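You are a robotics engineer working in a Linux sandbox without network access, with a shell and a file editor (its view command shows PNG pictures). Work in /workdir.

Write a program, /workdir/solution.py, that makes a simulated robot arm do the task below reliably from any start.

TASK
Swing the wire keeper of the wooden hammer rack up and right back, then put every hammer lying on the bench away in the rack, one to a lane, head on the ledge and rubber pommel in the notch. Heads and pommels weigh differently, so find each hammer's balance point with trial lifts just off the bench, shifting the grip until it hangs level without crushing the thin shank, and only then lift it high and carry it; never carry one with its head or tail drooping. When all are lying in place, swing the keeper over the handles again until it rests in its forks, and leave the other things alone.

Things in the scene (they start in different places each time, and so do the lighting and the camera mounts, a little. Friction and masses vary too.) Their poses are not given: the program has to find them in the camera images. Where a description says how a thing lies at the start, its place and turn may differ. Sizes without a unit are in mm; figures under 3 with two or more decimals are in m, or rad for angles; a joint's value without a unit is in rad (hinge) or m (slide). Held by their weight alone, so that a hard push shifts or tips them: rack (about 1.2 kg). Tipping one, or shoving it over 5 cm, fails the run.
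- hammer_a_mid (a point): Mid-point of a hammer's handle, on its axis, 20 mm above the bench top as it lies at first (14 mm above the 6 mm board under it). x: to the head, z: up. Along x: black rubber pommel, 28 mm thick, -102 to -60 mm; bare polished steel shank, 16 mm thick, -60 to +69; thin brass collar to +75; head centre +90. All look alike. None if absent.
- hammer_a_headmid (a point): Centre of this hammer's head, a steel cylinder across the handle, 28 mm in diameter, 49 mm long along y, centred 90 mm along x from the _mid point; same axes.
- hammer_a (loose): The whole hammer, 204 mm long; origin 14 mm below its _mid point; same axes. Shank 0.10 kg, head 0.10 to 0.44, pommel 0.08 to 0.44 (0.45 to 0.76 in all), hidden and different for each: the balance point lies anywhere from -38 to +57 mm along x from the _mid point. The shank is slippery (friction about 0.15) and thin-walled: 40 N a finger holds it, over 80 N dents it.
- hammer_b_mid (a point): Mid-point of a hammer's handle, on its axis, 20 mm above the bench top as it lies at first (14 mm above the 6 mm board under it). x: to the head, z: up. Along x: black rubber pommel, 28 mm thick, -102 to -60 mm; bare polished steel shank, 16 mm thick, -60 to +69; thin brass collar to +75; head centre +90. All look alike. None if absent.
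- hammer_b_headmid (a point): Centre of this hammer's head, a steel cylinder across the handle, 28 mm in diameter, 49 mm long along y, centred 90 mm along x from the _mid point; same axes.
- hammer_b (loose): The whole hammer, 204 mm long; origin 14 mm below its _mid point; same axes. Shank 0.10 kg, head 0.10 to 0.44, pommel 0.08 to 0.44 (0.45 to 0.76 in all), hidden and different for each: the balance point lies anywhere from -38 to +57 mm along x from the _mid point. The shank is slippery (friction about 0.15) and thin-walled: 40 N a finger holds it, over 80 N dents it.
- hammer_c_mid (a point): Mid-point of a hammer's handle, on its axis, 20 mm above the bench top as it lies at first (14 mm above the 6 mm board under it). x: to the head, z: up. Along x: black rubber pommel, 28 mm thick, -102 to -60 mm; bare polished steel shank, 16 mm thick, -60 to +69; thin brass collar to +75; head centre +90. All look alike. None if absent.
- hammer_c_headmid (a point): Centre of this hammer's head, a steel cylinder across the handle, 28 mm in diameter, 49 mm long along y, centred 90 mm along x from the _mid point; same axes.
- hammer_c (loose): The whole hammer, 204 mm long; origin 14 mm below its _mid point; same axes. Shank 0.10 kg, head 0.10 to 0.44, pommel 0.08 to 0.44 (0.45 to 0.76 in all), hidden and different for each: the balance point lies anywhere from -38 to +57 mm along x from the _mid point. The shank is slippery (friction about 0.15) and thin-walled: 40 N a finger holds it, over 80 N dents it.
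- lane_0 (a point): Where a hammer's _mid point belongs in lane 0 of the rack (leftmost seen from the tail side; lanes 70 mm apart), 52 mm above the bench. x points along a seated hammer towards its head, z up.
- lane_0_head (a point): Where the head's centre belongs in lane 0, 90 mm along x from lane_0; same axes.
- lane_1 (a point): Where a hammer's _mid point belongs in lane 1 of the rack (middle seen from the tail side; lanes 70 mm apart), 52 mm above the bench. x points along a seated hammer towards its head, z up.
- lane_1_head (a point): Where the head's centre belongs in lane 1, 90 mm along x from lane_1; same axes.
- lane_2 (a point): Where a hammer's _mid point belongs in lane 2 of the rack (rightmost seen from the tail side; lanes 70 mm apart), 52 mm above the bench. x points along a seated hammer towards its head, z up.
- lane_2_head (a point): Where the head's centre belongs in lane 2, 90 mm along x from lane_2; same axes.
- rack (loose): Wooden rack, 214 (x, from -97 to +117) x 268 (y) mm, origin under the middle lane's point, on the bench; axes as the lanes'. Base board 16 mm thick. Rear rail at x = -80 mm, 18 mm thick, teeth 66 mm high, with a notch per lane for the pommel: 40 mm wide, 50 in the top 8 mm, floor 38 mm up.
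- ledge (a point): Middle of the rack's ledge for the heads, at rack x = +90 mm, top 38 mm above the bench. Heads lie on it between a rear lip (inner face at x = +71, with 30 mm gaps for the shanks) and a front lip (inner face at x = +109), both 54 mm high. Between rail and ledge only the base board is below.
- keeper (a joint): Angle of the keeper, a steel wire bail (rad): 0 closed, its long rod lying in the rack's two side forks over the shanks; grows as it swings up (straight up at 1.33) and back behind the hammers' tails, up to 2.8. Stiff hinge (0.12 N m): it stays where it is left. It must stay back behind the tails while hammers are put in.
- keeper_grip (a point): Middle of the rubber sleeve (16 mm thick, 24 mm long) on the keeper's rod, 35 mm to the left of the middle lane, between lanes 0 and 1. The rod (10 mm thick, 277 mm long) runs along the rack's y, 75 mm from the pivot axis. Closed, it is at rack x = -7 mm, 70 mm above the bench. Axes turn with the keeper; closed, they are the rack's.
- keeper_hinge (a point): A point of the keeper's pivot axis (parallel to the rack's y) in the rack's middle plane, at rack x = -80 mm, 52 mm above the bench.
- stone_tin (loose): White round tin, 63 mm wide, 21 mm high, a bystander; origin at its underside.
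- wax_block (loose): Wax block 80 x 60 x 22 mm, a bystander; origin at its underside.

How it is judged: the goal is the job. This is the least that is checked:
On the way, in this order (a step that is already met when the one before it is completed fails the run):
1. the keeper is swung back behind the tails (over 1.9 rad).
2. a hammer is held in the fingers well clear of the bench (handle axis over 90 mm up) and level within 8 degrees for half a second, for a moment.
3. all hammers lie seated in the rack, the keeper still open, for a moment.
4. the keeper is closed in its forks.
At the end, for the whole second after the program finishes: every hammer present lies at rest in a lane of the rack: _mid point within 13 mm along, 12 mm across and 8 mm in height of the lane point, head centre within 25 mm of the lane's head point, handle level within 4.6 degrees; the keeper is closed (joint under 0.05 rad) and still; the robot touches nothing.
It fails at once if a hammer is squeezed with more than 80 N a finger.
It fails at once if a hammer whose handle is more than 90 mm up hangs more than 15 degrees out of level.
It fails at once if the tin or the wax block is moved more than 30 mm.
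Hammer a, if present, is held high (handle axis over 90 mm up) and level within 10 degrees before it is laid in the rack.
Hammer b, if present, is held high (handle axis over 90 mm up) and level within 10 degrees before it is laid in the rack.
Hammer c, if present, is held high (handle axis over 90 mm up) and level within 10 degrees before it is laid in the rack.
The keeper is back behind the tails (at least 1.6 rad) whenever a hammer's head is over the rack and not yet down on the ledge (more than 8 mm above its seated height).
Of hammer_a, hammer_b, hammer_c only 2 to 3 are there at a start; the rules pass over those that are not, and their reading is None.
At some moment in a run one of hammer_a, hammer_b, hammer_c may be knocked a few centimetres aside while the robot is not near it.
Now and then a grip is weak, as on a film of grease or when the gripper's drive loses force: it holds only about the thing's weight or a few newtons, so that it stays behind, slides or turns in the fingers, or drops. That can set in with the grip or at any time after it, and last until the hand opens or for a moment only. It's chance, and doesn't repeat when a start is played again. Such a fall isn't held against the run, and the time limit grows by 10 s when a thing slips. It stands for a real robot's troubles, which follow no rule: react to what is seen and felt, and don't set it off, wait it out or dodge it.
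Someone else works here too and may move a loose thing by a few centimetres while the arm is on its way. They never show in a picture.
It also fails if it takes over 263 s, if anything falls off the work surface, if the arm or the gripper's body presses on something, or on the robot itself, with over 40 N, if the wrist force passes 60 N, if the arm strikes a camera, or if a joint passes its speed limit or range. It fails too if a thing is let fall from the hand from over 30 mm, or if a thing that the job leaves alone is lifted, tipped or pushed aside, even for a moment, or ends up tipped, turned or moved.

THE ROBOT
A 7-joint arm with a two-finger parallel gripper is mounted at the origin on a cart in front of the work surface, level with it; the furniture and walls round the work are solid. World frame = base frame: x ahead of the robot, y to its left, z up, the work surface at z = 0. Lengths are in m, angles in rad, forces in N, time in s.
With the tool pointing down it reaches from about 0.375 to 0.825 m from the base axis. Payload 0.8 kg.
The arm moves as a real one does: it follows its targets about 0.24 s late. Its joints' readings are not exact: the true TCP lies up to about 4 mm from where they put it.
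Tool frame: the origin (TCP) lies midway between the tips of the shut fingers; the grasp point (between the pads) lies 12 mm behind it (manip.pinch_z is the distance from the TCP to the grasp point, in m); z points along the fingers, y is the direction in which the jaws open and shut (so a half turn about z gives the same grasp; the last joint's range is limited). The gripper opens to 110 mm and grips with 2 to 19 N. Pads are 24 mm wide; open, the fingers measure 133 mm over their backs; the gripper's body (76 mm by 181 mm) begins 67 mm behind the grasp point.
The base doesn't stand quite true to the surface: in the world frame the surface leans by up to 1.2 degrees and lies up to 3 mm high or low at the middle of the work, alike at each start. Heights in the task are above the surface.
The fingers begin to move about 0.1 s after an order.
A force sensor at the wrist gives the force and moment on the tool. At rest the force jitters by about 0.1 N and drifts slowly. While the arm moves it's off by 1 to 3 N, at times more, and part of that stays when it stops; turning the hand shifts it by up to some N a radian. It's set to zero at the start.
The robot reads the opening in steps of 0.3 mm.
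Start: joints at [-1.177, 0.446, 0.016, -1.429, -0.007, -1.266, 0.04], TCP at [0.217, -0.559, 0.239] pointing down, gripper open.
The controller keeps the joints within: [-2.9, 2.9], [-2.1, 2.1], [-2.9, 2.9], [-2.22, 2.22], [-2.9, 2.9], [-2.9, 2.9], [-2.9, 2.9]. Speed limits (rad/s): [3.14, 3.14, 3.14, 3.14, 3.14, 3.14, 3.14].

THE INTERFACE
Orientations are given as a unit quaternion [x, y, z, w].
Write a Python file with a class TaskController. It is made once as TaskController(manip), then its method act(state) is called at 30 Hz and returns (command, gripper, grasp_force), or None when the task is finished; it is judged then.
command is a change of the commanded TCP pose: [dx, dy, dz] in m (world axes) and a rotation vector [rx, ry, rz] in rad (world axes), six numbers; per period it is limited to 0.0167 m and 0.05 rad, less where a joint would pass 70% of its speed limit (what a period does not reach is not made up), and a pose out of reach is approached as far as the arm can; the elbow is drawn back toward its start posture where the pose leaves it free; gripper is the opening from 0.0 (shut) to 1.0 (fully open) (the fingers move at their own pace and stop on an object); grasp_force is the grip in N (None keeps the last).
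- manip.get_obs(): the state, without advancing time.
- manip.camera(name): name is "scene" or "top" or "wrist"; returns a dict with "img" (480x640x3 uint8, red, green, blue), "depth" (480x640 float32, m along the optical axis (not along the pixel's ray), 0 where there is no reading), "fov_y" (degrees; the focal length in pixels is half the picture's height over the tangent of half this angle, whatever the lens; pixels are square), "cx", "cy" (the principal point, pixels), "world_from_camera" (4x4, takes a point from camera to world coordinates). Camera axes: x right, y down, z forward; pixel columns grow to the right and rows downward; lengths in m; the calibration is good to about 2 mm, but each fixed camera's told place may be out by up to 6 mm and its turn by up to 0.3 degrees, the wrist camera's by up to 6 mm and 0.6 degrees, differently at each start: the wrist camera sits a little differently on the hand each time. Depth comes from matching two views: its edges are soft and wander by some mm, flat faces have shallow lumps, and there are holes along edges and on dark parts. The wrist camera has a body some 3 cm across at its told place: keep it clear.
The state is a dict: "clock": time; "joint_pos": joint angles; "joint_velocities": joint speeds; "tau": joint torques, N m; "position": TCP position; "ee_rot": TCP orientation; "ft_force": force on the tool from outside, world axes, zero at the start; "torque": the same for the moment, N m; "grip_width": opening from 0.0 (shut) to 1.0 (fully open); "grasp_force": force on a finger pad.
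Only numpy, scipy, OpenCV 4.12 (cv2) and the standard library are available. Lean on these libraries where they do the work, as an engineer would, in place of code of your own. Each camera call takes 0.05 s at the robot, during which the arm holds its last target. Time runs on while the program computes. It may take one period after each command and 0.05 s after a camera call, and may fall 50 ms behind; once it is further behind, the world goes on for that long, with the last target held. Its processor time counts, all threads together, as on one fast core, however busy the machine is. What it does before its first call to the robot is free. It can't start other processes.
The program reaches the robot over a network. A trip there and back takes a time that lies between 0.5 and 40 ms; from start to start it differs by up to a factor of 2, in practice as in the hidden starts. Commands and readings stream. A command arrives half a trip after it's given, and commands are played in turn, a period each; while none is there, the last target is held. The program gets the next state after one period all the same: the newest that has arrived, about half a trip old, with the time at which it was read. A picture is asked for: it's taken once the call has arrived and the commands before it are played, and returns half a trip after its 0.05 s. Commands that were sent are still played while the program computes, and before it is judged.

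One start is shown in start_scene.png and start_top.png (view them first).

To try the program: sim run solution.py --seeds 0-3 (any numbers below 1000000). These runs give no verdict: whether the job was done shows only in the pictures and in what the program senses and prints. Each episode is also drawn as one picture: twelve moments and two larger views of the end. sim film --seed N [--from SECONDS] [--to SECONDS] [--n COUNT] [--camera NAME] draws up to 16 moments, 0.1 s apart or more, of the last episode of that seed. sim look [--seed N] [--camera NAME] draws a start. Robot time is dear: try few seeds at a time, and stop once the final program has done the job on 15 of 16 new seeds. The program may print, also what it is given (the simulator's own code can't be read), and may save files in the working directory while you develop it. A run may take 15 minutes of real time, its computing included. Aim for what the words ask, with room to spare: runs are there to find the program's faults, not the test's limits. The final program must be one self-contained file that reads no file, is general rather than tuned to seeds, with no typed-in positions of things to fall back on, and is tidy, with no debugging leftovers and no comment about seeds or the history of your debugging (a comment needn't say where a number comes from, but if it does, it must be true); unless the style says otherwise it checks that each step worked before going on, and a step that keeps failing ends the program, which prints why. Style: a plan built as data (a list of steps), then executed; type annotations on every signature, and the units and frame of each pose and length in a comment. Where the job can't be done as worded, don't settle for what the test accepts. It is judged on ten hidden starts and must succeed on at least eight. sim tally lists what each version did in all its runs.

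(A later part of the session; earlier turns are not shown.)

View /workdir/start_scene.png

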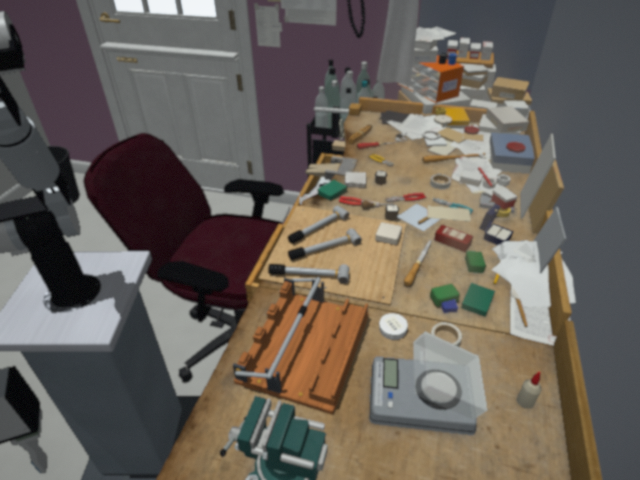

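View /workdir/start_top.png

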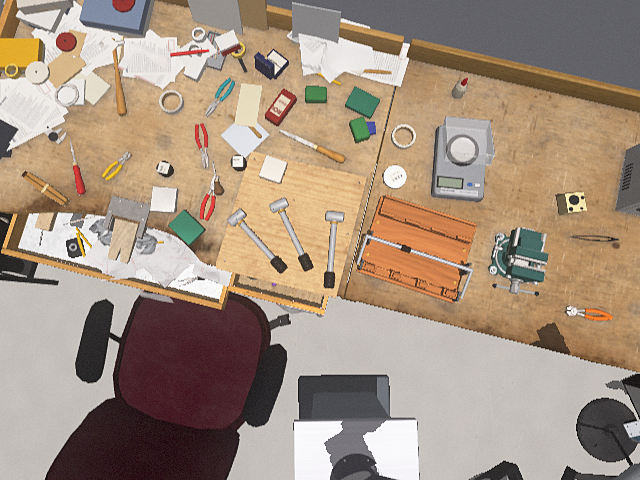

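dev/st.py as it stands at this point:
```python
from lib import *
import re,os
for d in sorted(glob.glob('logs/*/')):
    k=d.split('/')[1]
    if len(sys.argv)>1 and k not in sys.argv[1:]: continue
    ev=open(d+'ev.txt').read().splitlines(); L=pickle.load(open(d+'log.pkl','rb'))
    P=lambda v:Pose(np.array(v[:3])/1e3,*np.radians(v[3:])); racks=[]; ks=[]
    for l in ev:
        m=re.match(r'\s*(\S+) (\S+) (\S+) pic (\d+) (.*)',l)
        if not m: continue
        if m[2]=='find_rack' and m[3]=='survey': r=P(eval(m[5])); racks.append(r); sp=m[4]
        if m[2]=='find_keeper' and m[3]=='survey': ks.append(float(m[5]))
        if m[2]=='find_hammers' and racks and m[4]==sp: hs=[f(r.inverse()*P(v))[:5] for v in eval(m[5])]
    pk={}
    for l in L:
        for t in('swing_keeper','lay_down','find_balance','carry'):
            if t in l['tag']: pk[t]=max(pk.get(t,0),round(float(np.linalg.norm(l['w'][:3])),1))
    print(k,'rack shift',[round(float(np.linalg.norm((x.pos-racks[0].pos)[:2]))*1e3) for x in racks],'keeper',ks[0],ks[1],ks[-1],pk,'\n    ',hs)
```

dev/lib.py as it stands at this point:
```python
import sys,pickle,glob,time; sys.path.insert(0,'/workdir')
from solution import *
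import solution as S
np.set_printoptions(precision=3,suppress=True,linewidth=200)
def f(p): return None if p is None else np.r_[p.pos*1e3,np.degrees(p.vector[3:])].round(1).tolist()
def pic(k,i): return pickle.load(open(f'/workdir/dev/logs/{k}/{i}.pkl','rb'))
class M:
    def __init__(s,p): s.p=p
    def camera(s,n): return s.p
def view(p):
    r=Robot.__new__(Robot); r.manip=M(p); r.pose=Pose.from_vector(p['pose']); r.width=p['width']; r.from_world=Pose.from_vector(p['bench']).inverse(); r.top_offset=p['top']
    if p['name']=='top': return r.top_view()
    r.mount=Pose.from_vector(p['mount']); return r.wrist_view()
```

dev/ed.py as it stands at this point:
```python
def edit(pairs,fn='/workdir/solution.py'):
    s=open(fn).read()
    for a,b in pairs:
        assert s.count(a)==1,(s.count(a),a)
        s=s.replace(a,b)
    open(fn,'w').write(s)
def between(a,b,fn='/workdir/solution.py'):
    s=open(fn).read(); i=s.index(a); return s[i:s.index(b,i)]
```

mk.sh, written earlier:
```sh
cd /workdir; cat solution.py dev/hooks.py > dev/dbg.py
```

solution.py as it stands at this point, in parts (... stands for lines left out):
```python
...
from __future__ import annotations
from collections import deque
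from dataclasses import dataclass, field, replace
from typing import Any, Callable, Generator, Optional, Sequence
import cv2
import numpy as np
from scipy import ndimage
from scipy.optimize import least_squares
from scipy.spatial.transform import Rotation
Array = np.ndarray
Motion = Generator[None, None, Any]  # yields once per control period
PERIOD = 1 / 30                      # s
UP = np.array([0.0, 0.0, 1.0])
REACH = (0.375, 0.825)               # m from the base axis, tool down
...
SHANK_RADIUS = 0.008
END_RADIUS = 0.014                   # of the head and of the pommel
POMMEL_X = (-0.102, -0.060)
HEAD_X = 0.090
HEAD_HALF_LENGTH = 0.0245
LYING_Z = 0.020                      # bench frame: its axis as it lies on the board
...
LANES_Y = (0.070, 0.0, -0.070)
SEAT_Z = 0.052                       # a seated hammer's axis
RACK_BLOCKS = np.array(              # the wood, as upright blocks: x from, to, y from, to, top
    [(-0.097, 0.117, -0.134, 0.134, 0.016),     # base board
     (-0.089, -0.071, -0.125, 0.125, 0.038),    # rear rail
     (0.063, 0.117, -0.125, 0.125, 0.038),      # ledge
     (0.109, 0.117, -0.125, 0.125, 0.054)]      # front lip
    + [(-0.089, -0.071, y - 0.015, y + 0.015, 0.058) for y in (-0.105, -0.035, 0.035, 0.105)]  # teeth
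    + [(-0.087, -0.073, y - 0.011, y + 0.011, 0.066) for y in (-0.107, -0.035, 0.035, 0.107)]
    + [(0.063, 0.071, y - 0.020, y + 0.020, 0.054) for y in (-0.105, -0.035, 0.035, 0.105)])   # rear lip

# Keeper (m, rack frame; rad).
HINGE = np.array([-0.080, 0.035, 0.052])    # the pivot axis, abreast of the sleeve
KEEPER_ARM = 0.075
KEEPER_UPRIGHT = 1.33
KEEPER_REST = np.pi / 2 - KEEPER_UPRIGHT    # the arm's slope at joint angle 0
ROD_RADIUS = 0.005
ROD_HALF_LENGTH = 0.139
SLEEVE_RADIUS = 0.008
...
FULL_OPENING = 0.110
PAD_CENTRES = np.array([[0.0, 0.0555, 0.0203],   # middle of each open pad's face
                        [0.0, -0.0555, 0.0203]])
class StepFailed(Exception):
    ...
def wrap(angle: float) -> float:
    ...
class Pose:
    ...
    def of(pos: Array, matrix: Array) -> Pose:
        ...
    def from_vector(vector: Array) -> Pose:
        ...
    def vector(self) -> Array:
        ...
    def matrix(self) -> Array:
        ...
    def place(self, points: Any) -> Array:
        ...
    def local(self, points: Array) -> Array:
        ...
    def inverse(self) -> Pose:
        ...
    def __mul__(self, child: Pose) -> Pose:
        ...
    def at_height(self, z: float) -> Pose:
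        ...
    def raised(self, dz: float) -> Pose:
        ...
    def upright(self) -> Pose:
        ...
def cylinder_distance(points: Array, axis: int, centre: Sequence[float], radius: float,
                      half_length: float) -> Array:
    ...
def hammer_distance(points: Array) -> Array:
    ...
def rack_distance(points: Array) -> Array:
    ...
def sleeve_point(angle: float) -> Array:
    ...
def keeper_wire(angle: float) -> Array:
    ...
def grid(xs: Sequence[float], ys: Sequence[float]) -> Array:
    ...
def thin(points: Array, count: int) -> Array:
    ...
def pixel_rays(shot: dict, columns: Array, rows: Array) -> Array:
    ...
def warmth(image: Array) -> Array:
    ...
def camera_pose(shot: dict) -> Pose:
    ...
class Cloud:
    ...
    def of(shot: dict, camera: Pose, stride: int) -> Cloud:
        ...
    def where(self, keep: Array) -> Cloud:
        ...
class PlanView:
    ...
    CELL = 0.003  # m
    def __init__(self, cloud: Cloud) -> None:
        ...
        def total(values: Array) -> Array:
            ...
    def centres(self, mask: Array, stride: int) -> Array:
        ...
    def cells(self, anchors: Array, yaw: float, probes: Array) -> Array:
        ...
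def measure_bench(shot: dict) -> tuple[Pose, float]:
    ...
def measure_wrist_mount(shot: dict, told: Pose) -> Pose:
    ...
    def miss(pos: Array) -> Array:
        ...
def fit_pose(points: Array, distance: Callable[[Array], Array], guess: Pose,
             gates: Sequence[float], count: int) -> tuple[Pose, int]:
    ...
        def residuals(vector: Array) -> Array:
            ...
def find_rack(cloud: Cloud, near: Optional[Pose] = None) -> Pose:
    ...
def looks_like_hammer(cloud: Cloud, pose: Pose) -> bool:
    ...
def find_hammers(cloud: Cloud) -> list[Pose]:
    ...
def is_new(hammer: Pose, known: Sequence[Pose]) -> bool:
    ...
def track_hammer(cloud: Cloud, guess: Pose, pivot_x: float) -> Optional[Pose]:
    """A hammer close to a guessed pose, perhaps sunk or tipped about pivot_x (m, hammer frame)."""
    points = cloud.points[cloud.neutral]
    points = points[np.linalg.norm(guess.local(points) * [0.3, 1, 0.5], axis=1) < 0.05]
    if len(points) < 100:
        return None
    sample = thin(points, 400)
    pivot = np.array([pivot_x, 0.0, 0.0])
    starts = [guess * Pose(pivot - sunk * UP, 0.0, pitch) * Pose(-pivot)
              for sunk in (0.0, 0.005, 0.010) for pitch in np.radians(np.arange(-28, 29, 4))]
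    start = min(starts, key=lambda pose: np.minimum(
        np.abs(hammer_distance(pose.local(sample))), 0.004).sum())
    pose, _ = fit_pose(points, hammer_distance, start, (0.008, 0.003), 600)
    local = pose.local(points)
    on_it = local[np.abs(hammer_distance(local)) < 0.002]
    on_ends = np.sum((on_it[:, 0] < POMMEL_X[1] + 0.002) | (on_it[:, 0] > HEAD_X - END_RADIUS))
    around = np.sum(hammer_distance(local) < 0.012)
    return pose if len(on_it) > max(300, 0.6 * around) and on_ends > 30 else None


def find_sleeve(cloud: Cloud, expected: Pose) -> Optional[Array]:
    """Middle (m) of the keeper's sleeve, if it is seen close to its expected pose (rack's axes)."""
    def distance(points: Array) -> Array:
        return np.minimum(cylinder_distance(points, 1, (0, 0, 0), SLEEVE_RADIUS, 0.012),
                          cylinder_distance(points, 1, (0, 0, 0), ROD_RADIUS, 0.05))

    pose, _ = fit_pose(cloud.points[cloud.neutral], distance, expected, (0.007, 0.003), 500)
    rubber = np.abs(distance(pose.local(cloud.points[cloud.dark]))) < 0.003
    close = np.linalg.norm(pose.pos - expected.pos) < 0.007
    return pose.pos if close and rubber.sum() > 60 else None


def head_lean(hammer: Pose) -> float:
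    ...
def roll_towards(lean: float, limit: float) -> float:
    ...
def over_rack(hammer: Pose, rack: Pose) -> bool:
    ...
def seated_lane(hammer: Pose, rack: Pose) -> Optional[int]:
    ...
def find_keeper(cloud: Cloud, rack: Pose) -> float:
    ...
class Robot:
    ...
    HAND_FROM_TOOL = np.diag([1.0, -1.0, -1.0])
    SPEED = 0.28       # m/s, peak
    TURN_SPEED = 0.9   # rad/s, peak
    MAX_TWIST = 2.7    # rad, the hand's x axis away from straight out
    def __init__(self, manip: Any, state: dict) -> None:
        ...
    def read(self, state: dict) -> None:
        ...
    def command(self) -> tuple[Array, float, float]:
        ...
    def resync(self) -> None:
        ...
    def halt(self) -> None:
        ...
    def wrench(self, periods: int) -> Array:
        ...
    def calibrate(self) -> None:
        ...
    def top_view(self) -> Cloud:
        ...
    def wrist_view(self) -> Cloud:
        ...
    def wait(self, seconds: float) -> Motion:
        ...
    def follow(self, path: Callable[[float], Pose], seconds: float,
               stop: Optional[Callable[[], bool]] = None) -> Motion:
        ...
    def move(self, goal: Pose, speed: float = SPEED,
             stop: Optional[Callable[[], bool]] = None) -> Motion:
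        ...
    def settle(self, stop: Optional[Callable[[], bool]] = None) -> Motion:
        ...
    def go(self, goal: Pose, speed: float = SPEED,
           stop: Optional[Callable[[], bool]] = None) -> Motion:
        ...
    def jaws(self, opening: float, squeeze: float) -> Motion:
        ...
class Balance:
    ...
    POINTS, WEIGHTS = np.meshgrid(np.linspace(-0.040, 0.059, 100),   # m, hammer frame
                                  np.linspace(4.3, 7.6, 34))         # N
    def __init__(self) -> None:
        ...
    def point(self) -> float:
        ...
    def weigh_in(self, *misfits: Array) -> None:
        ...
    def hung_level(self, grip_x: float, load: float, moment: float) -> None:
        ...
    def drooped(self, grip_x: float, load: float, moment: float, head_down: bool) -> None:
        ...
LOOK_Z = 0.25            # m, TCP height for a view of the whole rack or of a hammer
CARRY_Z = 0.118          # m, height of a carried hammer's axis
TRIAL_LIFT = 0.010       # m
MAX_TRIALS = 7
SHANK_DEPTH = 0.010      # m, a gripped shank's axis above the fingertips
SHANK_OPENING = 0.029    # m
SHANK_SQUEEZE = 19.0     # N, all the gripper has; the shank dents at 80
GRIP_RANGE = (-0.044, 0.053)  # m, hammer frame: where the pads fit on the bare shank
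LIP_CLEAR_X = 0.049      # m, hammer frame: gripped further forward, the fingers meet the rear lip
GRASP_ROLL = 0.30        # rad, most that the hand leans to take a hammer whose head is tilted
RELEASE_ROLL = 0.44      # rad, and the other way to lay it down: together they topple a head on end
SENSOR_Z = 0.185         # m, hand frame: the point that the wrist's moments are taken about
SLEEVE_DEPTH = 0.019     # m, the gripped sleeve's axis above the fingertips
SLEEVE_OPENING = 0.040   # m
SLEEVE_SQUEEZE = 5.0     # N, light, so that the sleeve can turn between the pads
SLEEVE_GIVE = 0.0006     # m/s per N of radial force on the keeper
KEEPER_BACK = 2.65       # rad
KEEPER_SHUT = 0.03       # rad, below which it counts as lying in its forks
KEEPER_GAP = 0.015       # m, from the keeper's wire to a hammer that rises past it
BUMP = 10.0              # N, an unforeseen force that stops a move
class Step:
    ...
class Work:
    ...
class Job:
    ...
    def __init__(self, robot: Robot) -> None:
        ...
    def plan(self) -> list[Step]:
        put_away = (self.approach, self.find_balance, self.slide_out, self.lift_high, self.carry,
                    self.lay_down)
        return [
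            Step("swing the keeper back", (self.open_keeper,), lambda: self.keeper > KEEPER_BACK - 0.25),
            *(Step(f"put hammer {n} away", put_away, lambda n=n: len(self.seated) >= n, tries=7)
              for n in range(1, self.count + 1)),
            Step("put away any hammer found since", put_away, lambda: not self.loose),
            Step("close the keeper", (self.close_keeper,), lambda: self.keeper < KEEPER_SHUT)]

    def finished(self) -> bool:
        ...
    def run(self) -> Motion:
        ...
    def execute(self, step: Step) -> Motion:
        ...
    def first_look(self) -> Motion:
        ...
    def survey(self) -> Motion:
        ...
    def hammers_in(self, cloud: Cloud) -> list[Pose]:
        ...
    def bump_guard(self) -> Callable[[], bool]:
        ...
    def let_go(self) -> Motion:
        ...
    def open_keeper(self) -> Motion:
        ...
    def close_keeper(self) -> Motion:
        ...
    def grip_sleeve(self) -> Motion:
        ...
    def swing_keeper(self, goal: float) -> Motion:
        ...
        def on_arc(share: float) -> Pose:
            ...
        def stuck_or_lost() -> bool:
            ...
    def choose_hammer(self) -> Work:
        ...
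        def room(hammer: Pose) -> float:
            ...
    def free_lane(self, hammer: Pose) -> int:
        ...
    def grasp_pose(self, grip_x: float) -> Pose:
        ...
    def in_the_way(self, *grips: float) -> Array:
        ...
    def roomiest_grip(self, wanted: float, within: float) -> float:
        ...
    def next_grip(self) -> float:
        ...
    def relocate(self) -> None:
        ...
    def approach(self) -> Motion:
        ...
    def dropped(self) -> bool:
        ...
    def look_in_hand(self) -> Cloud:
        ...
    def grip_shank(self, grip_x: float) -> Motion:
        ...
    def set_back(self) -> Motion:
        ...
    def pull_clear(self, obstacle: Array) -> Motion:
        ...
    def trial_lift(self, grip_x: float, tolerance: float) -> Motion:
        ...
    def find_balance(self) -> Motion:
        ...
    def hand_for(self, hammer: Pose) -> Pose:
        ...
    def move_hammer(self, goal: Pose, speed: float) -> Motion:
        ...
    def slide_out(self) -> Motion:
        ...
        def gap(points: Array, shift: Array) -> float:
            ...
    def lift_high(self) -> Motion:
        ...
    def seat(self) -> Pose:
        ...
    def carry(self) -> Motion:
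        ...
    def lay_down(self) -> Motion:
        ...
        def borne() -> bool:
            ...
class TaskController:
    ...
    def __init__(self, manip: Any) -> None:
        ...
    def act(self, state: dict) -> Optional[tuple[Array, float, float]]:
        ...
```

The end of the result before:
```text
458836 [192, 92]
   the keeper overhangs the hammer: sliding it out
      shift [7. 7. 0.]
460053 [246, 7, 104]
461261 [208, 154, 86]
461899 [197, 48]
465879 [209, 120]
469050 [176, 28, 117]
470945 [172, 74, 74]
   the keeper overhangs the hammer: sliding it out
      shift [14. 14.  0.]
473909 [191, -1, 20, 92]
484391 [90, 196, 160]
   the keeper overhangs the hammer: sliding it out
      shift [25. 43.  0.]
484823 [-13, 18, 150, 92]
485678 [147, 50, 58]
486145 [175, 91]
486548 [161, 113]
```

```bash
cd /workdir; awk 'length>104{print FILENAME": "FNR}' solution.py; time sim run solution.py --seeds 13,100,101,102
```

```text
solution.py: 50
solution.py: 733
seed 13: ran (147.05 s, 3.69 s of it while the program computed)
  peaks (forces smoothed over 0.04 s; joint_speed as a share of its limit): {'wrist_N': 10.15, 'joint_speed': 0.26}; upsets: ['hammer_a was moved 32 mm at 8.5 s', 'hammer_a knocked at 59.5 s']
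  printed:
    25 s, swing the keeper back: ok
       trial at +10 mm: droop +6.7 deg, load 3.7 N, moment +0.064 N m
       trial at +45 mm: droop +0.2 deg, load 5.7 N, moment +0.039 N m
       trial at +49 mm: droop +0.0 deg, load 5.7 N, moment +0.012 N m
       the keeper overhangs the hammer: sliding it out
    60 s, put hammer 1 away: ok
       trial at +9 mm: droop +6.8 deg, load 5.7 N, moment +0.075 N m
       trial at +30 mm: droop -0.1 deg, load 5.9 N, moment +0.004 N m
    90 s, put hammer 2 away: ok
       trial at +9 mm: droop -5.1 deg, load 5.5 N, moment -0.129 N m
       trial at -22 mm: droop -0.6 deg, load 6.5 N, moment -0.029 N m
       trial at -26 mm: droop -0.2 deg, load 6.4 N, moment +0.005 N m
    125 s, put hammer 3 away: ok
    145 s, close the keeper: ok
    done: 3 hammers in the rack, keeper closed
seed 100: ran (116.8 s, 3.06 s of it while the program computed)
  peaks (forces smoothed over 0.04 s; joint_speed as a share of its limit): {'wrist_N': 11.43, 'joint_speed': 0.26}; upsets: ['hammer_b knocked at 7.6 s']
  printed:
    25 s, swing the keeper back: ok
       trial at +9 mm: droop +6.8 deg, load 4.0 N, moment +0.068 N m
       trial at +43 mm: droop +0.3 deg, load 5.8 N, moment +0.038 N m
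       trial at +49 mm: droop +0.2 deg, load 5.7 N, moment +0.006 N m
    57 s, put hammer 1 away: ok
       trial at +10 mm: the hammer stayed behind
       trial at +10 mm: droop -5.2 deg, load 4.9 N, moment -0.068 N m
       trial at -19 mm: droop -0.8 deg, load 6.0 N, moment -0.052 N m
       trial at -28 mm: droop -0.2 deg, load 5.9 N, moment -0.004 N m
    94 s, put hammer 2 away: ok
    115 s, close the keeper: ok
    done: 2 hammers in the rack, keeper closed
seed 101: ran (142.78 s, 4.01 s of it while the program computed)
  peaks (forces smoothed over 0.04 s; joint_speed as a share of its limit): {'wrist_N': 10.51, 'joint_speed': 0.26}; upsets: ['hammer_a knocked at 28.5 s']
  printed:
    26 s, swing the keeper back: ok
       trial at +9 mm: droop -5.1 deg, load 5.1 N, moment -0.088 N m
       trial at -22 mm: droop -0.9 deg, load 6.4 N, moment -0.040 N m
       trial at -21 mm: droop -5.5 deg, load 6.1 N, moment -0.017 N m
       trial at -31 mm: droop +0.1 deg, load 6.3 N, moment +0.024 N m
    63 s, put hammer 1 away: ok
       trial at +9 mm: droop +6.9 deg, load 4.1 N, moment +0.115 N m
       trial at +46 mm: droop +0.1 deg, load 5.9 N, moment +0.019 N m
    94 s, put hammer 2 away: ok
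       trial at +9 mm: droop +6.9 deg, load 4.0 N, moment +0.123 N m
       trial at +48 mm: droop +0.3 deg, load 5.8 N, moment +0.030 N m
    121 s, put hammer 3 away: ok
    141 s, close the keeper: ok
    done: 3 hammers in the rack, keeper closed
seed 102: ran (138.07 s, 3.77 s of it while the program computed)
  peaks (forces smoothed over 0.04 s; joint_speed as a share of its limit): {'wrist_N': 12.46, 'joint_speed': 0.26}; upsets: ['hammer_a was moved 26 mm at 9.8 s', 'hammer_b knocked at 10.1 s']
  printed:
    25 s, swing the keeper back: ok
       trial at +9 mm: droop +6.6 deg, load 3.9 N, moment +0.094 N m
       trial at +46 mm: droop +0.0 deg, load 5.8 N, moment +0.026 N m
    52 s, put hammer 1 away: ok
       trial at +8 mm: droop +0.1 deg, load 5.9 N, moment +0.036 N m
       trial at +14 mm: the hammer stayed behind
       trial at +14 mm: droop -0.1 deg, load 6.0 N, moment +0.003 N m
    86 s, put hammer 2 away: ok
       trial at +9 mm: droop -5.1 deg, load 5.6 N, moment -0.092 N m
       trial at -18 mm: droop -0.2 deg, load 6.1 N, moment -0.006 N m
    116 s, put hammer 3 away: ok
    136 s, close the keeper: ok
    done: 3 hammers in the rack, keeper closed
seed 13 drawn, picture: /workdir/pics/film_57_13.png
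seed 100 drawn, picture: /workdir/pics/film_57_100.png
seed 101 drawn, picture: /workdir/pics/film_57_101.png
seed 102 drawn, picture: /workdir/pics/film_57_102.png
4 run

real	5m58.582s
user	0m0.043s
sys	0m0.028s
```

```bash
cd /workdir; sh dev/mk.sh; sim run dev/dbg.py --seeds 101 > dev/out.txt; cat dev/out.txt | head -12; k=$(grep -oP '^    log \K\d+' dev/out.txt); echo $k; sed -n '/keeper back/,/hammer 1/p' dev/logs/$k/ev.txt | cut -c1-190; cd dev; python3 st.py $k
```

```text
seed 101: ran (158.71 s, 5.78 s of it while the program computed)
  peaks (forces smoothed over 0.04 s; joint_speed as a share of its limit): {'wrist_N': 15.25, 'joint_speed': 0.26}; upsets: ['hammer_a knocked at 28.5 s']
  printed:
    26 s, swing the keeper back: ok
       trial at +9 mm: droop -5.2 deg, load 5.0 N, moment -0.106 N m
       trial at -22 mm: droop -0.7 deg, load 6.4 N, moment -0.033 N m
       trial at -28 mm: droop -0.1 deg, load 6.3 N, moment -0.002 N m
    60 s, put hammer 1 away: ok
       trial at +9 mm: droop +7.0 deg, load 4.2 N, moment +0.080 N m
       trial at +42 mm: the hammer stayed behind
       trial at +42 mm: droop +0.1 deg, load 6.1 N, moment +0.041 N m
       trial at +48 mm: droop -0.1 deg, load 5.8 N, moment -0.005 N m
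465312
  25.6 PRINT 26 s, swing the keeper back: ok
  28.9 find_hammers hammers_in pic 9 [[613.1, 250.1, 20.9, 28.9, 0.6, -0.4], [622.9, 153.2, 21.1, 25.7, 0.5, -0.0], [586.1, 34.2, 21.5, -5.7, 0.6, -0.5]]
  31.1 track_hammer relocate pic 10 ([624.0, 152.8, 21.2, 25.7, 0.5, -0.4], 'hand', [-8.3, -0.5, -30.3, 0.0, 0.6, -0.4])
  35.3 track_hammer look_in_hand pic 11 ([625.0, 152.8, 30.5, 25.9, -4.7, 0.2], 'hand', [-8.5, 0.0, 8.6, 0.2, -4.6, 0.3])
  35.3 PRINT    trial at +9 mm: droop -5.2 deg, load 5.0 N, moment -0.106 N m
  37.2 track_hammer relocate pic 12 ([627.2, 153.7, 21.4, 26.1, 0.7, -0.3], 'hand', [-4.5, 0.3, 11.2, 0.5, 0.6, -0.2])
  41.4 track_hammer look_in_hand pic 13 ([627.3, 153.4, 31.3, 26.6, -0.0, -5.9], 'hand', [22.0, 0.1, 8.9, 0.4, 0.1, -5.9])
  41.4 PRINT    trial at -22 mm: droop -0.7 deg, load 6.4 N, moment -0.033 N m
  43.1 track_hammer relocate pic 14 ([628.6, 154.0, 21.1, 26.5, 0.3, -0.3], 'hand', [22.8, 0.3, 9.0, 0.4, 0.5, -0.2])
  46.8 track_hammer look_in_hand pic 15 ([628.9, 153.3, 31.2, 26.9, 0.2, -0.3], 'hand', [27.5, 0.1, 9.2, 0.5, 0.3, -0.3])
  46.8 PRINT    trial at -28 mm: droop -0.1 deg, load 6.3 N, moment -0.002 N m
  48.9 track_hammer look_in_hand pic 16 ([628.8, 151.7, 118.6, 26.5, 0.0, -0.4], 'hand', [27.2, 0.2, 9.2, 0.1, 0.3, -0.3])
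  52.3 track_hammer look_in_hand pic 17 ([601.2, -119.5, 120.2, -19.2, -0.3, -0.3], 'hand', [27.4, 0.2, 9.2, 0.4, 0.4, -0.3])
  52.3 find_rack carry pic 17 [576.3, -185.7, 1.8, -19.7, 0.0, 0.0]
  54.0 track_hammer look_in_hand pic 18 ([599.7, -120.1, 89.7, -19.8, -0.1, -0.3], 'hand', [27.2, 0.2, 9.2, 0.3, 0.3, -0.3])
  59.8 find_rack survey pic 19 [575.5, -184.8, 1.8, -19.5, 0.0, 0.0]
  59.8 find_keeper survey pic 19 2.694
  59.8 find_hammers hammers_in pic 19 [[599.8, -118.5, 53.4, -19.9, 0.5, 0.1]]
  59.8 find_hammers hammers_in pic 20 [[603.4, -123.7, 48.4, -19.2, 0.2, -6.5], [588.6, 32.7, 16.2, -5.2, -0.6, 11.7], [615.5, 246.9, 14.4, 28.8, 1.6, -3.2]]
  59.8 PRINT 60 s, put hammer 1 away: ok
465312 rack shift [0, 1, 1, 1, 1, 1] keeper 0.198 2.697 -0.001 {'swing_keeper': 10.6, 'find_balance': 17.7, 'carry': 8.0, 'lay_down': 9.5} 
     [[0.5, 70.4, 51.7, -0.1, 0.5], [-2.1, 0.1, 51.7, 0.3, 0.4], [-3.0, -70.1, 51.7, 0.2, 0.4]]
```

```bash
cd /workdir/dev; OMP_NUM_THREADS=1 python3 - <<'E'
from lib import *
import re
P=lambda v:Pose(np.array(v[:3])/1e3,*np.radians(v[3:]))
rows=[]
for d in sorted(glob.glob('logs/*/')):
    k=d.split('/')[1]
    for l in open(d+'ev.txt'):
        m=re.match(r'\s*(\S+) track_hammer (\S+) pic (\d+) (.*)',l)
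        if not m: continue
        a,_,h=eval(m[4])
        if a is None or h[0]<12: continue
        c=view(pic(k,m[3])); g=P(a); o=[]
        for dx in(-.007,.007):
            r=track_hammer(c,g*Pose(np.array([dx,0,0])),-h[0]/1e3); o.append(None if r is None else round(float(g.local(r.pos)[0])*1e3,1))
        rows.append((-h[0],m[2][:4],k,m[3],o))
rows.sort(key=lambda r:r[0]); bad=[r for r in rows if any(x is None or abs(x)>1.2 for x in r[4])]; print(len(rows),len(bad))
for r in bad: print(r)
E
```

```text
60 1
(-21.8, 'look', '461261', '28', [-8.8, -0.0])
```

```bash
cd /workdir/dev; python3 - <<'E'
from lib import *
p=pic(461261,28); cv2.imwrite('o.png',np.hstack([p['img'][...,::-1],pic(465312,13)['img'][...,::-1]]))
import re
l=[l for l in open('logs/461261/ev.txt') if 'pic 28 ' in l][0]; a=eval(l.split('pic 28 ')[1])[0]; g=Pose(np.array(a[:3])/1e3,*np.radians(a[3:]))
c=view(p); Q=g.local(c.points[c.neutral]); Q=Q[np.linalg.norm(Q*[.3,1,.5],axis=1)<.05]
for dx in range(-12,13,2): d=np.abs(hammer_distance(Q-[dx/1e3,0,0])); print(dx,np.minimum(d,.004).sum().round(3),(d<.002).sum())
print(np.histogram(Q[np.abs(hammer_distance(Q))<.004,0]*1e3,np.arange(-100,110,10)))
E
```

View /workdir/dev/o.png

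```text
-12 3.751 4855
-10 3.619 4891
-8 3.6 4895
-6 3.586 4897
-4 3.547 4906
-2 3.408 4963
0 3.204 5012
2 3.505 4921
4 3.888 4795
6 4.082 4745
8 4.284 4689
10 4.489 4631
12 4.702 4571
(array([  0,   0,   2, 135, 381, 275, 252, 267, 274, 296, 394, 412, 439, 453, 483, 508, 478,   0,   0,   0]), array([-100,  -90,  -80,  -70,  -60,  -50,  -40,  -30,  -20,  -10,    0,   10,   20,   30,   40,   50,   60,   70,   80,   90,  100]))
```

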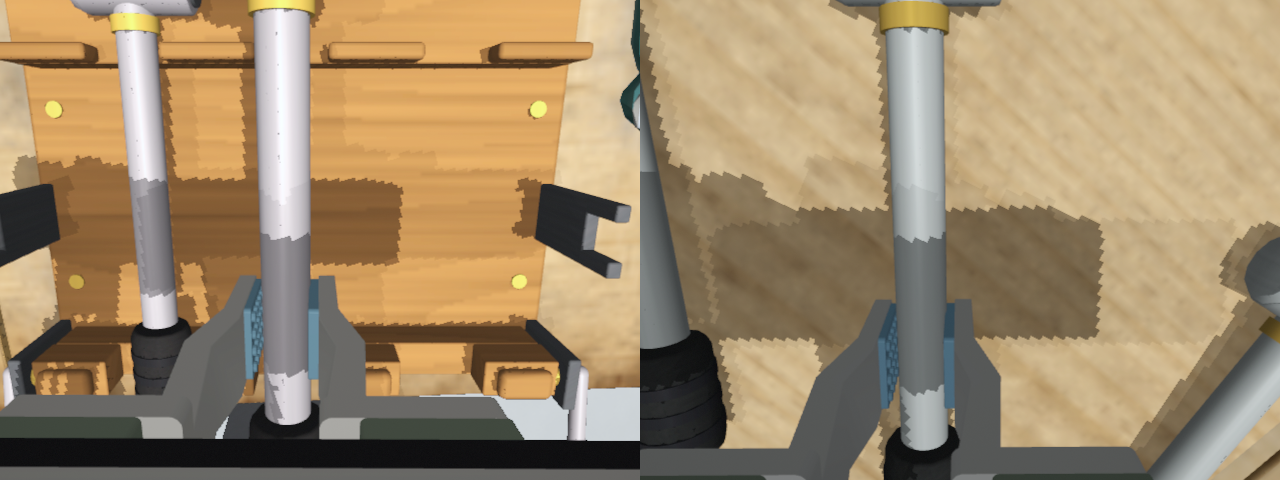

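```bash
cd /workdir/dev; python3 - <<'E'
from ed import *
edit([
(between("    sample = thin(points, 400)","def find_sleeve"),'''
    def best(poses: list[Pose], count: int) -> Pose:
        sample = thin(points, count)
        return min(poses, key=lambda pose: np.minimum(
            np.abs(hammer_distance(pose.local(sample))), 0.004).sum())

    pivot = np.array([pivot_x, 0.0, 0.0])
    pose = best([guess * Pose(pivot - sunk * UP, 0.0, pitch) * Pose(-pivot)
                 for sunk in (0.0, 0.005, 0.010) for pitch in np.radians(np.arange(-28, 29, 4))], 400)
    pose, _ = fit_pose(points, hammer_distance, pose, (0.008,), 600)
    # Only the ends fix it lengthwise, and little of them may be in view.
    pose = best([pose * Pose(np.array([slid, 0.0, 0.0]))
                 for slid in sorted(np.linspace(-0.012, 0.012, 13), key=abs)], 4000)
    pose, _ = fit_pose(points, hammer_distance, pose, (0.003,), 1200)
    local = pose.local(points)
    distance = hammer_distance(local)
    xs = local[np.abs(distance) < 0.002, 0]
    if len(xs) < max(300, 0.6 * np.sum(distance < 0.012)):
        return None
    an_end = np.sum((xs < POMMEL_X[1] + 0.002) | (xs > HEAD_X - END_RADIUS)) > 30
    whole_shank = np.ptp(np.percentile(xs, [2, 98])) > 0.118
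    return pose if an_end or whole_shank else None


'''),
("""    + [(0.063, 0.071, y - 0.020, y + 0.020, 0.054) for y in (-0.105, -0.035, 0.035, 0.105)])   # rear lip""","""    + [(0.063, 0.071, y - 0.020, y + 0.020, 0.054)                                    # rear lip
       for y in (-0.105, -0.035, 0.035, 0.105)])"""),
("""            Step("swing the keeper back", (self.open_keeper,), lambda: self.keeper > KEEPER_BACK - 0.25),""","""            Step("swing the keeper back", (self.open_keeper,),
                 lambda: self.keeper > KEEPER_BACK - 0.25),"""),
])
E
awk 'length>104{print FILENAME": "FNR}' ../solution.py
OMP_NUM_THREADS=1 python3 - <<'E'
from lib import *
import re
P=lambda v:Pose(np.array(v[:3])/1e3,*np.radians(v[3:]))
rows=[];T=[];far=0;nf=0
for d in sorted(glob.glob('logs/*/')):
    k=d.split('/')[1]
    for l in open(d+'ev.txt'):
        m=re.match(r'\s*(\S+) track_hammer (\S+) pic (\d+) (.*)',l)
        if not m: continue
        a,_,h=eval(m[4])
        if a is None: continue
        c=view(pic(k,m[3])); g=P(a); o=[]
        for dx in((-.007,.007) if h[0]>12 else (0,)):
            t=time.time(); r=track_hammer(c,g*Pose(np.array([dx,0,0])),-h[0]/1e3); T.append(time.time()-t); o.append(None if r is None else (round(float(g.local(r.pos)[0])*1e3,1),round(np.degrees(r.pitch-g.pitch),1)))
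        if h[2]<-20:
            for dx in(-.035,.035):
                r=track_hammer(c,g*Pose(np.array([dx,0,0])),0); nf+=1; far+= r is not None and np.linalg.norm(r.pos-g.pos)>.003
        rows.append((-h[0],m[2][:4],k,m[3],o))
bad=[r for r in rows if any(x is None or abs(x[0])>1.2 or abs(x[1])>.5 for x in r[4])]; print(len(rows),len(bad),np.mean(T),'wrongly accepted',far,nf)
for r in bad: print(r)
E
```

```text
288 0 0.0821327361567267 wrongly accepted 11 80
```

```bash
cd /workdir/dev; sed -i 's/np.linspace(-0.012, 0.012, 13), key=abs)\], 4000)/np.linspace(-0.04, 0.04, 41), key=abs)], 3000)/; s/pose, (0.003,), 1200)/pose, (0.005, 0.003), 900)/' ../solution.py
OMP_NUM_THREADS=1 python3 - <<'E'
from lib import *
import re
P=lambda v:Pose(np.array(v[:3])/1e3,*np.radians(v[3:]))
rows=[];T=[];far=0;nf=0
for d in sorted(glob.glob('logs/*/')):
    k=d.split('/')[1]
    for l in open(d+'ev.txt'):
        m=re.match(r'\s*(\S+) track_hammer (\S+) pic (\d+) (.*)',l)
        if not m: continue
        a,_,h=eval(m[4])
        if a is None: continue
        c=view(pic(k,m[3])); g=P(a); o=[]
        for dx in((-.007,.007) if h[0]>12 else (0,)):
            t=time.time(); r=track_hammer(c,g*Pose(np.array([dx,0,0])),-h[0]/1e3); T.append(time.time()-t); o.append(None if r is None else (round(float(g.local(r.pos)[0])*1e3,1),round(np.degrees(r.pitch-g.pitch),1)))
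        if h[2]<-20:
            for dx in(-.035,.035):
                r=track_hammer(c,g*Pose(np.array([dx,0,0])),0); nf+=1; far+= r is not None and np.linalg.norm(r.pos-g.pos)>.003
        rows.append((-h[0],m[2][:4],k,m[3],o))
bad=[r for r in rows if any(x is None or abs(x[0])>1.2 or abs(x[1])>.5 for x in r[4])]; print(len(rows),len(bad),np.mean(T),'wrongly accepted',far,nf)
for r in bad: print(r)
E
cd ..; md5sum solution.py; sim run solution.py --seeds 200-203
```

```text
288 0 0.11379580867701564 wrongly accepted 3 80
4b6292544a5ca5f89e0fde3b341d007c  solution.py
seed 200: ran (116.32 s, 5.23 s of it while the program computed)
  peaks (forces smoothed over 0.04 s; joint_speed as a share of its limit): {'wrist_N': 8.29, 'joint_speed': 0.26}
  printed:
    26 s, swing the keeper back: ok
       trial at +10 mm: droop +6.6 deg, load 7.3 N, moment +0.068 N m
       trial at +21 mm: droop +0.0 deg, load 7.2 N, moment +0.033 N m
       trial at +26 mm: droop -0.1 deg, load 7.2 N, moment -0.001 N m
    59 s, put hammer 1 away: ok
       trial at +9 mm: droop +6.9 deg, load 4.1 N, moment +0.055 N m
       trial at +40 mm: droop +0.2 deg, load 5.7 N, moment +0.042 N m
       trial at +48 mm: droop -0.1 deg, load 5.7 N, moment -0.003 N m
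       the keeper overhangs the hammer: sliding it out
    93 s, put hammer 2 away: ok
    114 s, close the keeper: ok
    done: 2 hammers in the rack, keeper closed
seed 201: ran (179.81 s, 6.41 s of it while the program computed)
  peaks (forces smoothed over 0.04 s; joint_speed as a share of its limit): {'wrist_N': 10.78, 'joint_speed': 0.27}; upsets: ['hammer_b knocked at 10.1 s']
  printed:
    26 s, swing the keeper back: ok
       trial at +9 mm: droop +6.9 deg, load 4.3 N, moment +0.057 N m
       trial at +38 mm: droop +0.1 deg, load 5.3 N, moment +0.021 N m
       trial at +42 mm: droop -0.1 deg, load 5.3 N, moment +0.012 N m
    62 s, put hammer 1 away: ok
       trial at +9 mm: droop -5.1 deg, load 5.8 N, moment -0.082 N m
       trial at -14 mm: droop -5.2 deg, load 6.0 N, moment -0.020 N m
       trial at -25 mm: droop -0.3 deg, load 6.4 N, moment -0.012 N m
    96 s, put hammer 2 away: the survey afterwards did not show it done
       trial at -27 mm: droop -0.3 deg, load 6.6 N, moment +0.058 N m
       trial at -19 mm: droop -5.9 deg, load 7.9 N, moment -0.004 N m
       trial at -21 mm: droop -0.2 deg, load 6.6 N, moment -0.033 N m
       trial at -26 mm: droop -0.1 deg, load 6.6 N, moment -0.007 N m
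    129 s, put hammer 2 away: ok
       trial at +9 mm: droop +7.0 deg, load 3.5 N, moment +0.091 N m
       trial at +48 mm: droop +0.2 deg, load 5.4 N, moment +0.045 N m
    157 s, put hammer 3 away: ok
    178 s, close the keeper: ok
    done: 3 hammers in the rack, keeper closed
seed 202: ran (141.69 s, 4.68 s of it while the program computed)
  peaks (forces smoothed over 0.04 s; joint_speed as a share of its limit): {'wrist_N': 9.92, 'joint_speed': 0.27}; upsets: ['hammer_a knocked at 56.2 s']
  printed:
    26 s, swing the keeper back: ok
       trial at +9 mm: droop +6.6 deg, load 5.1 N, moment +0.080 N m
       trial at +35 mm: droop +0.3 deg, load 6.4 N, moment +0.044 N m
       trial at +42 mm: droop +0.1 deg, load 6.4 N, moment -0.001 N m
    57 s, put hammer 1 away: ok
       trial at +9 mm: droop +0.2 deg, load 6.6 N, moment +0.046 N m
       trial at +16 mm: droop -0.2 deg, load 6.2 N, moment -0.009 N m
    87 s, put hammer 2 away: ok
       trial at +9 mm: droop -5.0 deg, load 5.8 N, moment -0.083 N m
       trial at -15 mm: droop -1.9 deg, load 6.3 N, moment -0.034 N m
       trial at -14 mm: droop -0.3 deg, load 6.3 N, moment -0.020 N m
    119 s, put hammer 3 away: ok
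    140 s, close the keeper: ok
    done: 3 hammers in the rack, keeper closed
seed 203: ran (143.52 s, 4.38 s of it while the program computed)
  peaks (forces smoothed over 0.04 s; joint_speed as a share of its limit): {'wrist_N': 10.23, 'joint_speed': 0.27}; upsets: ['hammer_c knocked at 13.7 s', 'hammer_a was moved 23 mm at 44.2 s']
  printed:
    25 s, swing the keeper back: ok
       trial at +9 mm: droop +6.8 deg, load 6.3 N, moment +0.079 N m
       trial at +27 mm: droop -0.1 deg, load 6.3 N, moment -0.001 N m
    55 s, put hammer 1 away: ok
       trial at +10 mm: droop +6.9 deg, load 4.7 N, moment +0.078 N m
       trial at +38 mm: droop +0.2 deg, load 6.4 N, moment +0.049 N m
       trial at +45 mm: droop -3.0 deg, load 6.3 N, moment -0.014 N m
       trial at +42 mm: droop +0.0 deg, load 6.5 N, moment +0.009 N m
    92 s, put hammer 2 away: ok
       trial at +9 mm: droop -5.3 deg, load 5.8 N, moment -0.144 N m
       trial at -22 mm: droop -0.2 deg, load 6.5 N, moment +0.009 N m
    121 s, put hammer 3 away: ok
    142 s, close the keeper: ok
    done: 3 hammers in the rack, keeper closed
seed 200 drawn, picture: /workdir/pics/film_62_200.png
seed 201 drawn, picture: /workdir/pics/film_62_201.png
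seed 202 drawn, picture: /workdir/pics/film_62_202.png
seed 203 drawn, picture: /workdir/pics/film_62_203.png
4 run
```

```bash
cd /workdir; sim film --seed 201 --from 85 --to 96 --n 12 --camera wrist
```

```text
picture: /workdir/pics/part_0_201.png
```

View /workdir/pics/part_0_201.png

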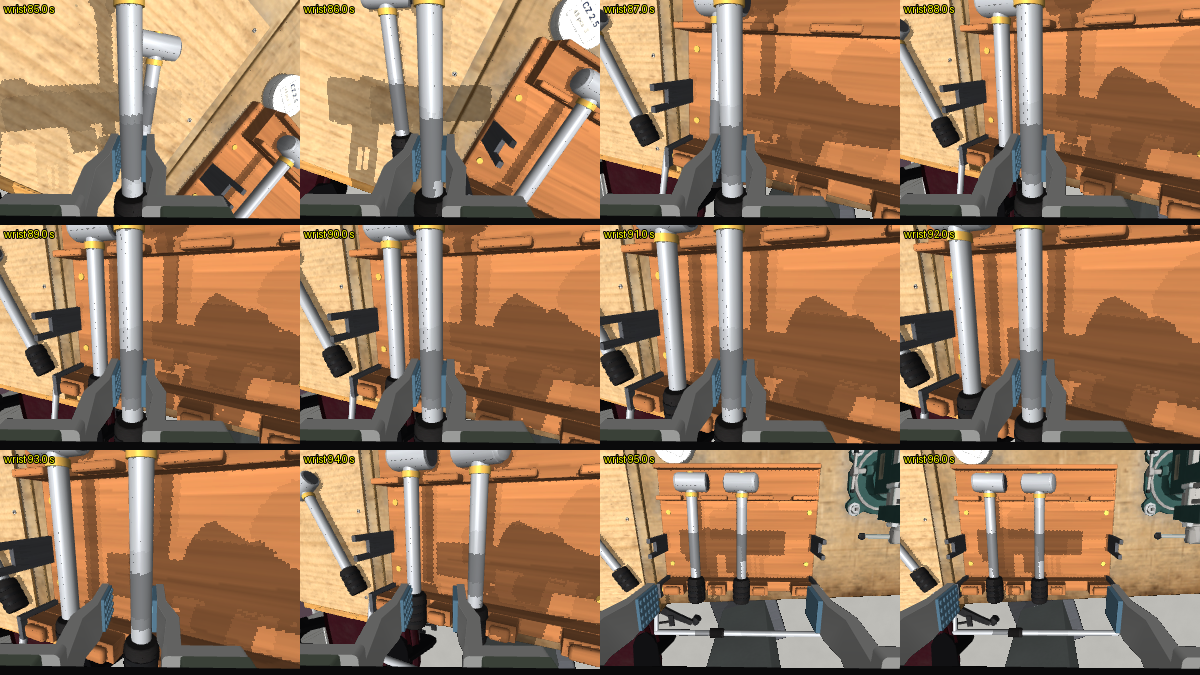

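```bash
cd /workdir/dev; python3 - <<'E'
from ed import *
edit([
("    return pose if an_end or whole_shank else None\n","""    if not (an_end or whole_shank):
        return None
    head_seen = np.sum(xs > HEAD_X) > 150  # nothing else shows the roll
    return pose if head_seen else replace(pose, roll=guess.roll)
"""),
])
E
OMP_NUM_THREADS=1 python3 - <<'E'
from lib import *
import re
P=lambda v:Pose(np.array(v[:3])/1e3,*np.radians(v[3:]))
rows=[]
for d in sorted(glob.glob('logs/*/')):
    k=d.split('/')[1]
    for l in open(d+'ev.txt'):
        m=re.match(r'\s*(\S+) track_hammer (\S+) pic (\d+) (.*)',l)
        if not m: continue
        a,_,h=eval(m[4])
        if a is None: continue
        c=view(pic(k,m[3])); g=replace(P(a),roll=np.radians(3.21) if abs(a[5])<8 else np.radians(a[5])); r=track_hammer(c,g,-h[0]/1e3)
        rows.append((round(-h[0]),h[2]<-20,None if r is None else round(np.degrees(r.roll),2),k))
from collections import Counter
print('kept',Counter(round(r[0],-1) for r in rows if r[2]==3.21)); print('fitted',Counter(round(r[0],-1) for r in rows if r[2]!=3.21))
print([r for r in rows if r[2] is None or (r[2]!=3.21 and abs(r[2])>2.5)])
E
cd ..; md5sum solution.py; sim run solution.py --seeds 201,300,301,302
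```

```text
kept Counter({-20: 29, -30: 26})
fitted Counter({10: 91, 50: 45, 40: 33, 30: 31, 20: 23, 0: 5, -30: 5})
[(8, True, np.float64(-13.04), '461899'), (9, False, np.float64(-11.6), '461899'), (7, False, np.float64(-12.52), '461899'), (31, False, np.float64(-12.06), '461899'), (31, False, np.float64(-11.39), '461899'), (38, False, np.float64(-11.49), '461899'), (38, False, np.float64(-11.49), '461899'), (20, True, np.float64(20.35), '469050'), (24, False, np.float64(20.22), '469050'), (24, False, np.float64(20.61), '469050'), (24, False, np.float64(19.66), '469050'), (24, False, np.float64(3.26), '469050'), (24, False, np.float64(3.06), '469050'), (-27, True, np.float64(95.3), '485678'), (-27, False, np.float64(95.3), '485678'), (-26, False, np.float64(95.3), '485678'), (-27, False, np.float64(137.7), '485678'), (-27, False, np.float64(137.7), '485678')]
4877e0288b9a79e70e27ce0457818c58  solution.py
seed 201: ran (178.43 s, 5.78 s of it while the program computed)
  peaks (forces smoothed over 0.04 s; joint_speed as a share of its limit): {'wrist_N': 14.1, 'joint_speed': 0.27}; upsets: ['hammer_b knocked at 10.1 s']
  printed:
    26 s, swing the keeper back: ok
       trial at +10 mm: the hammer stayed behind
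       trial at +10 mm: droop +6.6 deg, load 4.3 N, moment +0.090 N m
       trial at +42 mm: droop -0.1 deg, load 5.4 N, moment -0.002 N m
    61 s, put hammer 1 away: ok
       trial at +9 mm: droop -5.1 deg, load 5.6 N, moment -0.113 N m
       trial at -19 mm: droop -0.9 deg, load 6.5 N, moment -0.051 N m
       trial at -27 mm: droop -0.1 deg, load 6.5 N, moment +0.001 N m
    95 s, put hammer 2 away: the survey afterwards did not show it done
       trial at -27 mm: droop -0.2 deg, load 7.0 N, moment +0.069 N m
       trial at -18 mm: droop -6.3 deg, load 7.7 N, moment +0.022 N m
       trial at -20 mm: droop -0.3 deg, load 6.4 N, moment -0.048 N m
       trial at -27 mm: droop -0.1 deg, load 6.5 N, moment -0.009 N m
    127 s, put hammer 2 away: ok
       trial at +9 mm: droop +7.1 deg, load 3.5 N, moment +0.108 N m
       trial at +49 mm: droop +0.3 deg, load 5.4 N, moment +0.036 N m
    156 s, put hammer 3 away: ok
    177 s, close the keeper: ok
    done: 3 hammers in the rack, keeper closed
seed 300: ran (147.78 s, 4.93 s of it while the program computed)
  peaks (forces smoothed over 0.04 s; joint_speed as a share of its limit): {'wrist_N': 18.26, 'joint_speed': 0.26}; upsets: ['hammer_a was moved 15 mm at 10.1 s']
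  printed:
    26 s, swing the keeper back: ok
       trial at +10 mm: the hammer stayed behind
       trial at +10 mm: droop +6.4 deg, load 5.0 N, moment +0.082 N m
       trial at +36 mm: droop +1.4 deg, load 6.6 N, moment +0.072 N m
       trial at +47 mm: droop -0.1 deg, load 6.8 N, moment +0.007 N m
    62 s, put hammer 1 away: ok
       trial at +8 mm: droop +0.3 deg, load 6.1 N, moment +0.037 N m
       trial at +14 mm: droop -0.0 deg, load 5.8 N, moment +0.009 N m
    92 s, put hammer 2 away: ok
       trial at +8 mm: droop -5.1 deg, load 6.0 N, moment -0.063 N m
       trial at -13 mm: droop -6.1 deg, load 6.8 N, moment -0.105 N m
       trial at -25 mm: droop +0.1 deg, load 6.7 N, moment +0.024 N m
    126 s, put away any hammer found since: ok
    146 s, close the keeper: ok
    done: 3 hammers in the rack, keeper closed
seed 301: ran (147.13 s, 5.12 s of it while the program computed)
  peaks (forces smoothed over 0.04 s; joint_speed as a share of its limit): {'wrist_N': 9.2, 'joint_speed': 0.26}; upsets: ['hammer_a was moved 23 mm at 10.4 s']
  printed:
    26 s, swing the keeper back: ok
       trial at +9 mm: droop +6.8 deg, load 4.0 N, moment +0.081 N m
       trial at +44 mm: droop +0.2 deg, load 5.9 N, moment +0.039 N m
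       trial at +49 mm: droop -0.0 deg, load 5.5 N, moment +0.007 N m
    59 s, put hammer 1 away: ok
       trial at +9 mm: droop +6.9 deg, load 5.5 N, moment +0.114 N m
       trial at +36 mm: droop -0.0 deg, load 6.0 N, moment -0.008 N m
    90 s, put hammer 2 away: ok
       trial at +8 mm: droop -5.2 deg, load 5.7 N, moment -0.054 N m
       trial at -13 mm: droop -0.5 deg, load 6.5 N, moment -0.039 N m
       trial at -20 mm: droop -0.2 deg, load 6.5 N, moment +0.004 N m
    125 s, put hammer 3 away: ok
    146 s, close the keeper: ok
    done: 3 hammers in the rack, keeper closed
seed 302: ran (111.15 s, 4.23 s of it while the program computed)
  peaks (forces smoothed over 0.04 s; joint_speed as a share of its limit): {'wrist_N': 10.0, 'joint_speed': 0.27}; upsets: ['hammer_b was moved 35 mm at 12.3 s']
  printed:
    26 s, swing the keeper back: ok
       trial at +9 mm: droop +6.9 deg, load 5.0 N, moment +0.104 N m
       trial at +38 mm: droop -0.1 deg, load 5.2 N, moment -0.014 N m
    57 s, put hammer 1 away: ok
       trial at +9 mm: droop -5.0 deg, load 4.6 N, moment -0.106 N m
       trial at -24 mm: droop -5.9 deg, load 6.4 N, moment -0.108 N m
       trial at -35 mm: droop +0.1 deg, load 6.3 N, moment +0.004 N m
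    88 s, put hammer 2 away: ok
    109 s, close the keeper: ok
    done: 2 hammers in the rack, keeper closed
seed 201 drawn, picture: /workdir/pics/film_66_201.png
seed 300 drawn, picture: /workdir/pics/film_66_300.png
seed 301 drawn, picture: /workdir/pics/film_66_301.png
seed 302 drawn, picture: /workdir/pics/film_66_302.png
4 run
```

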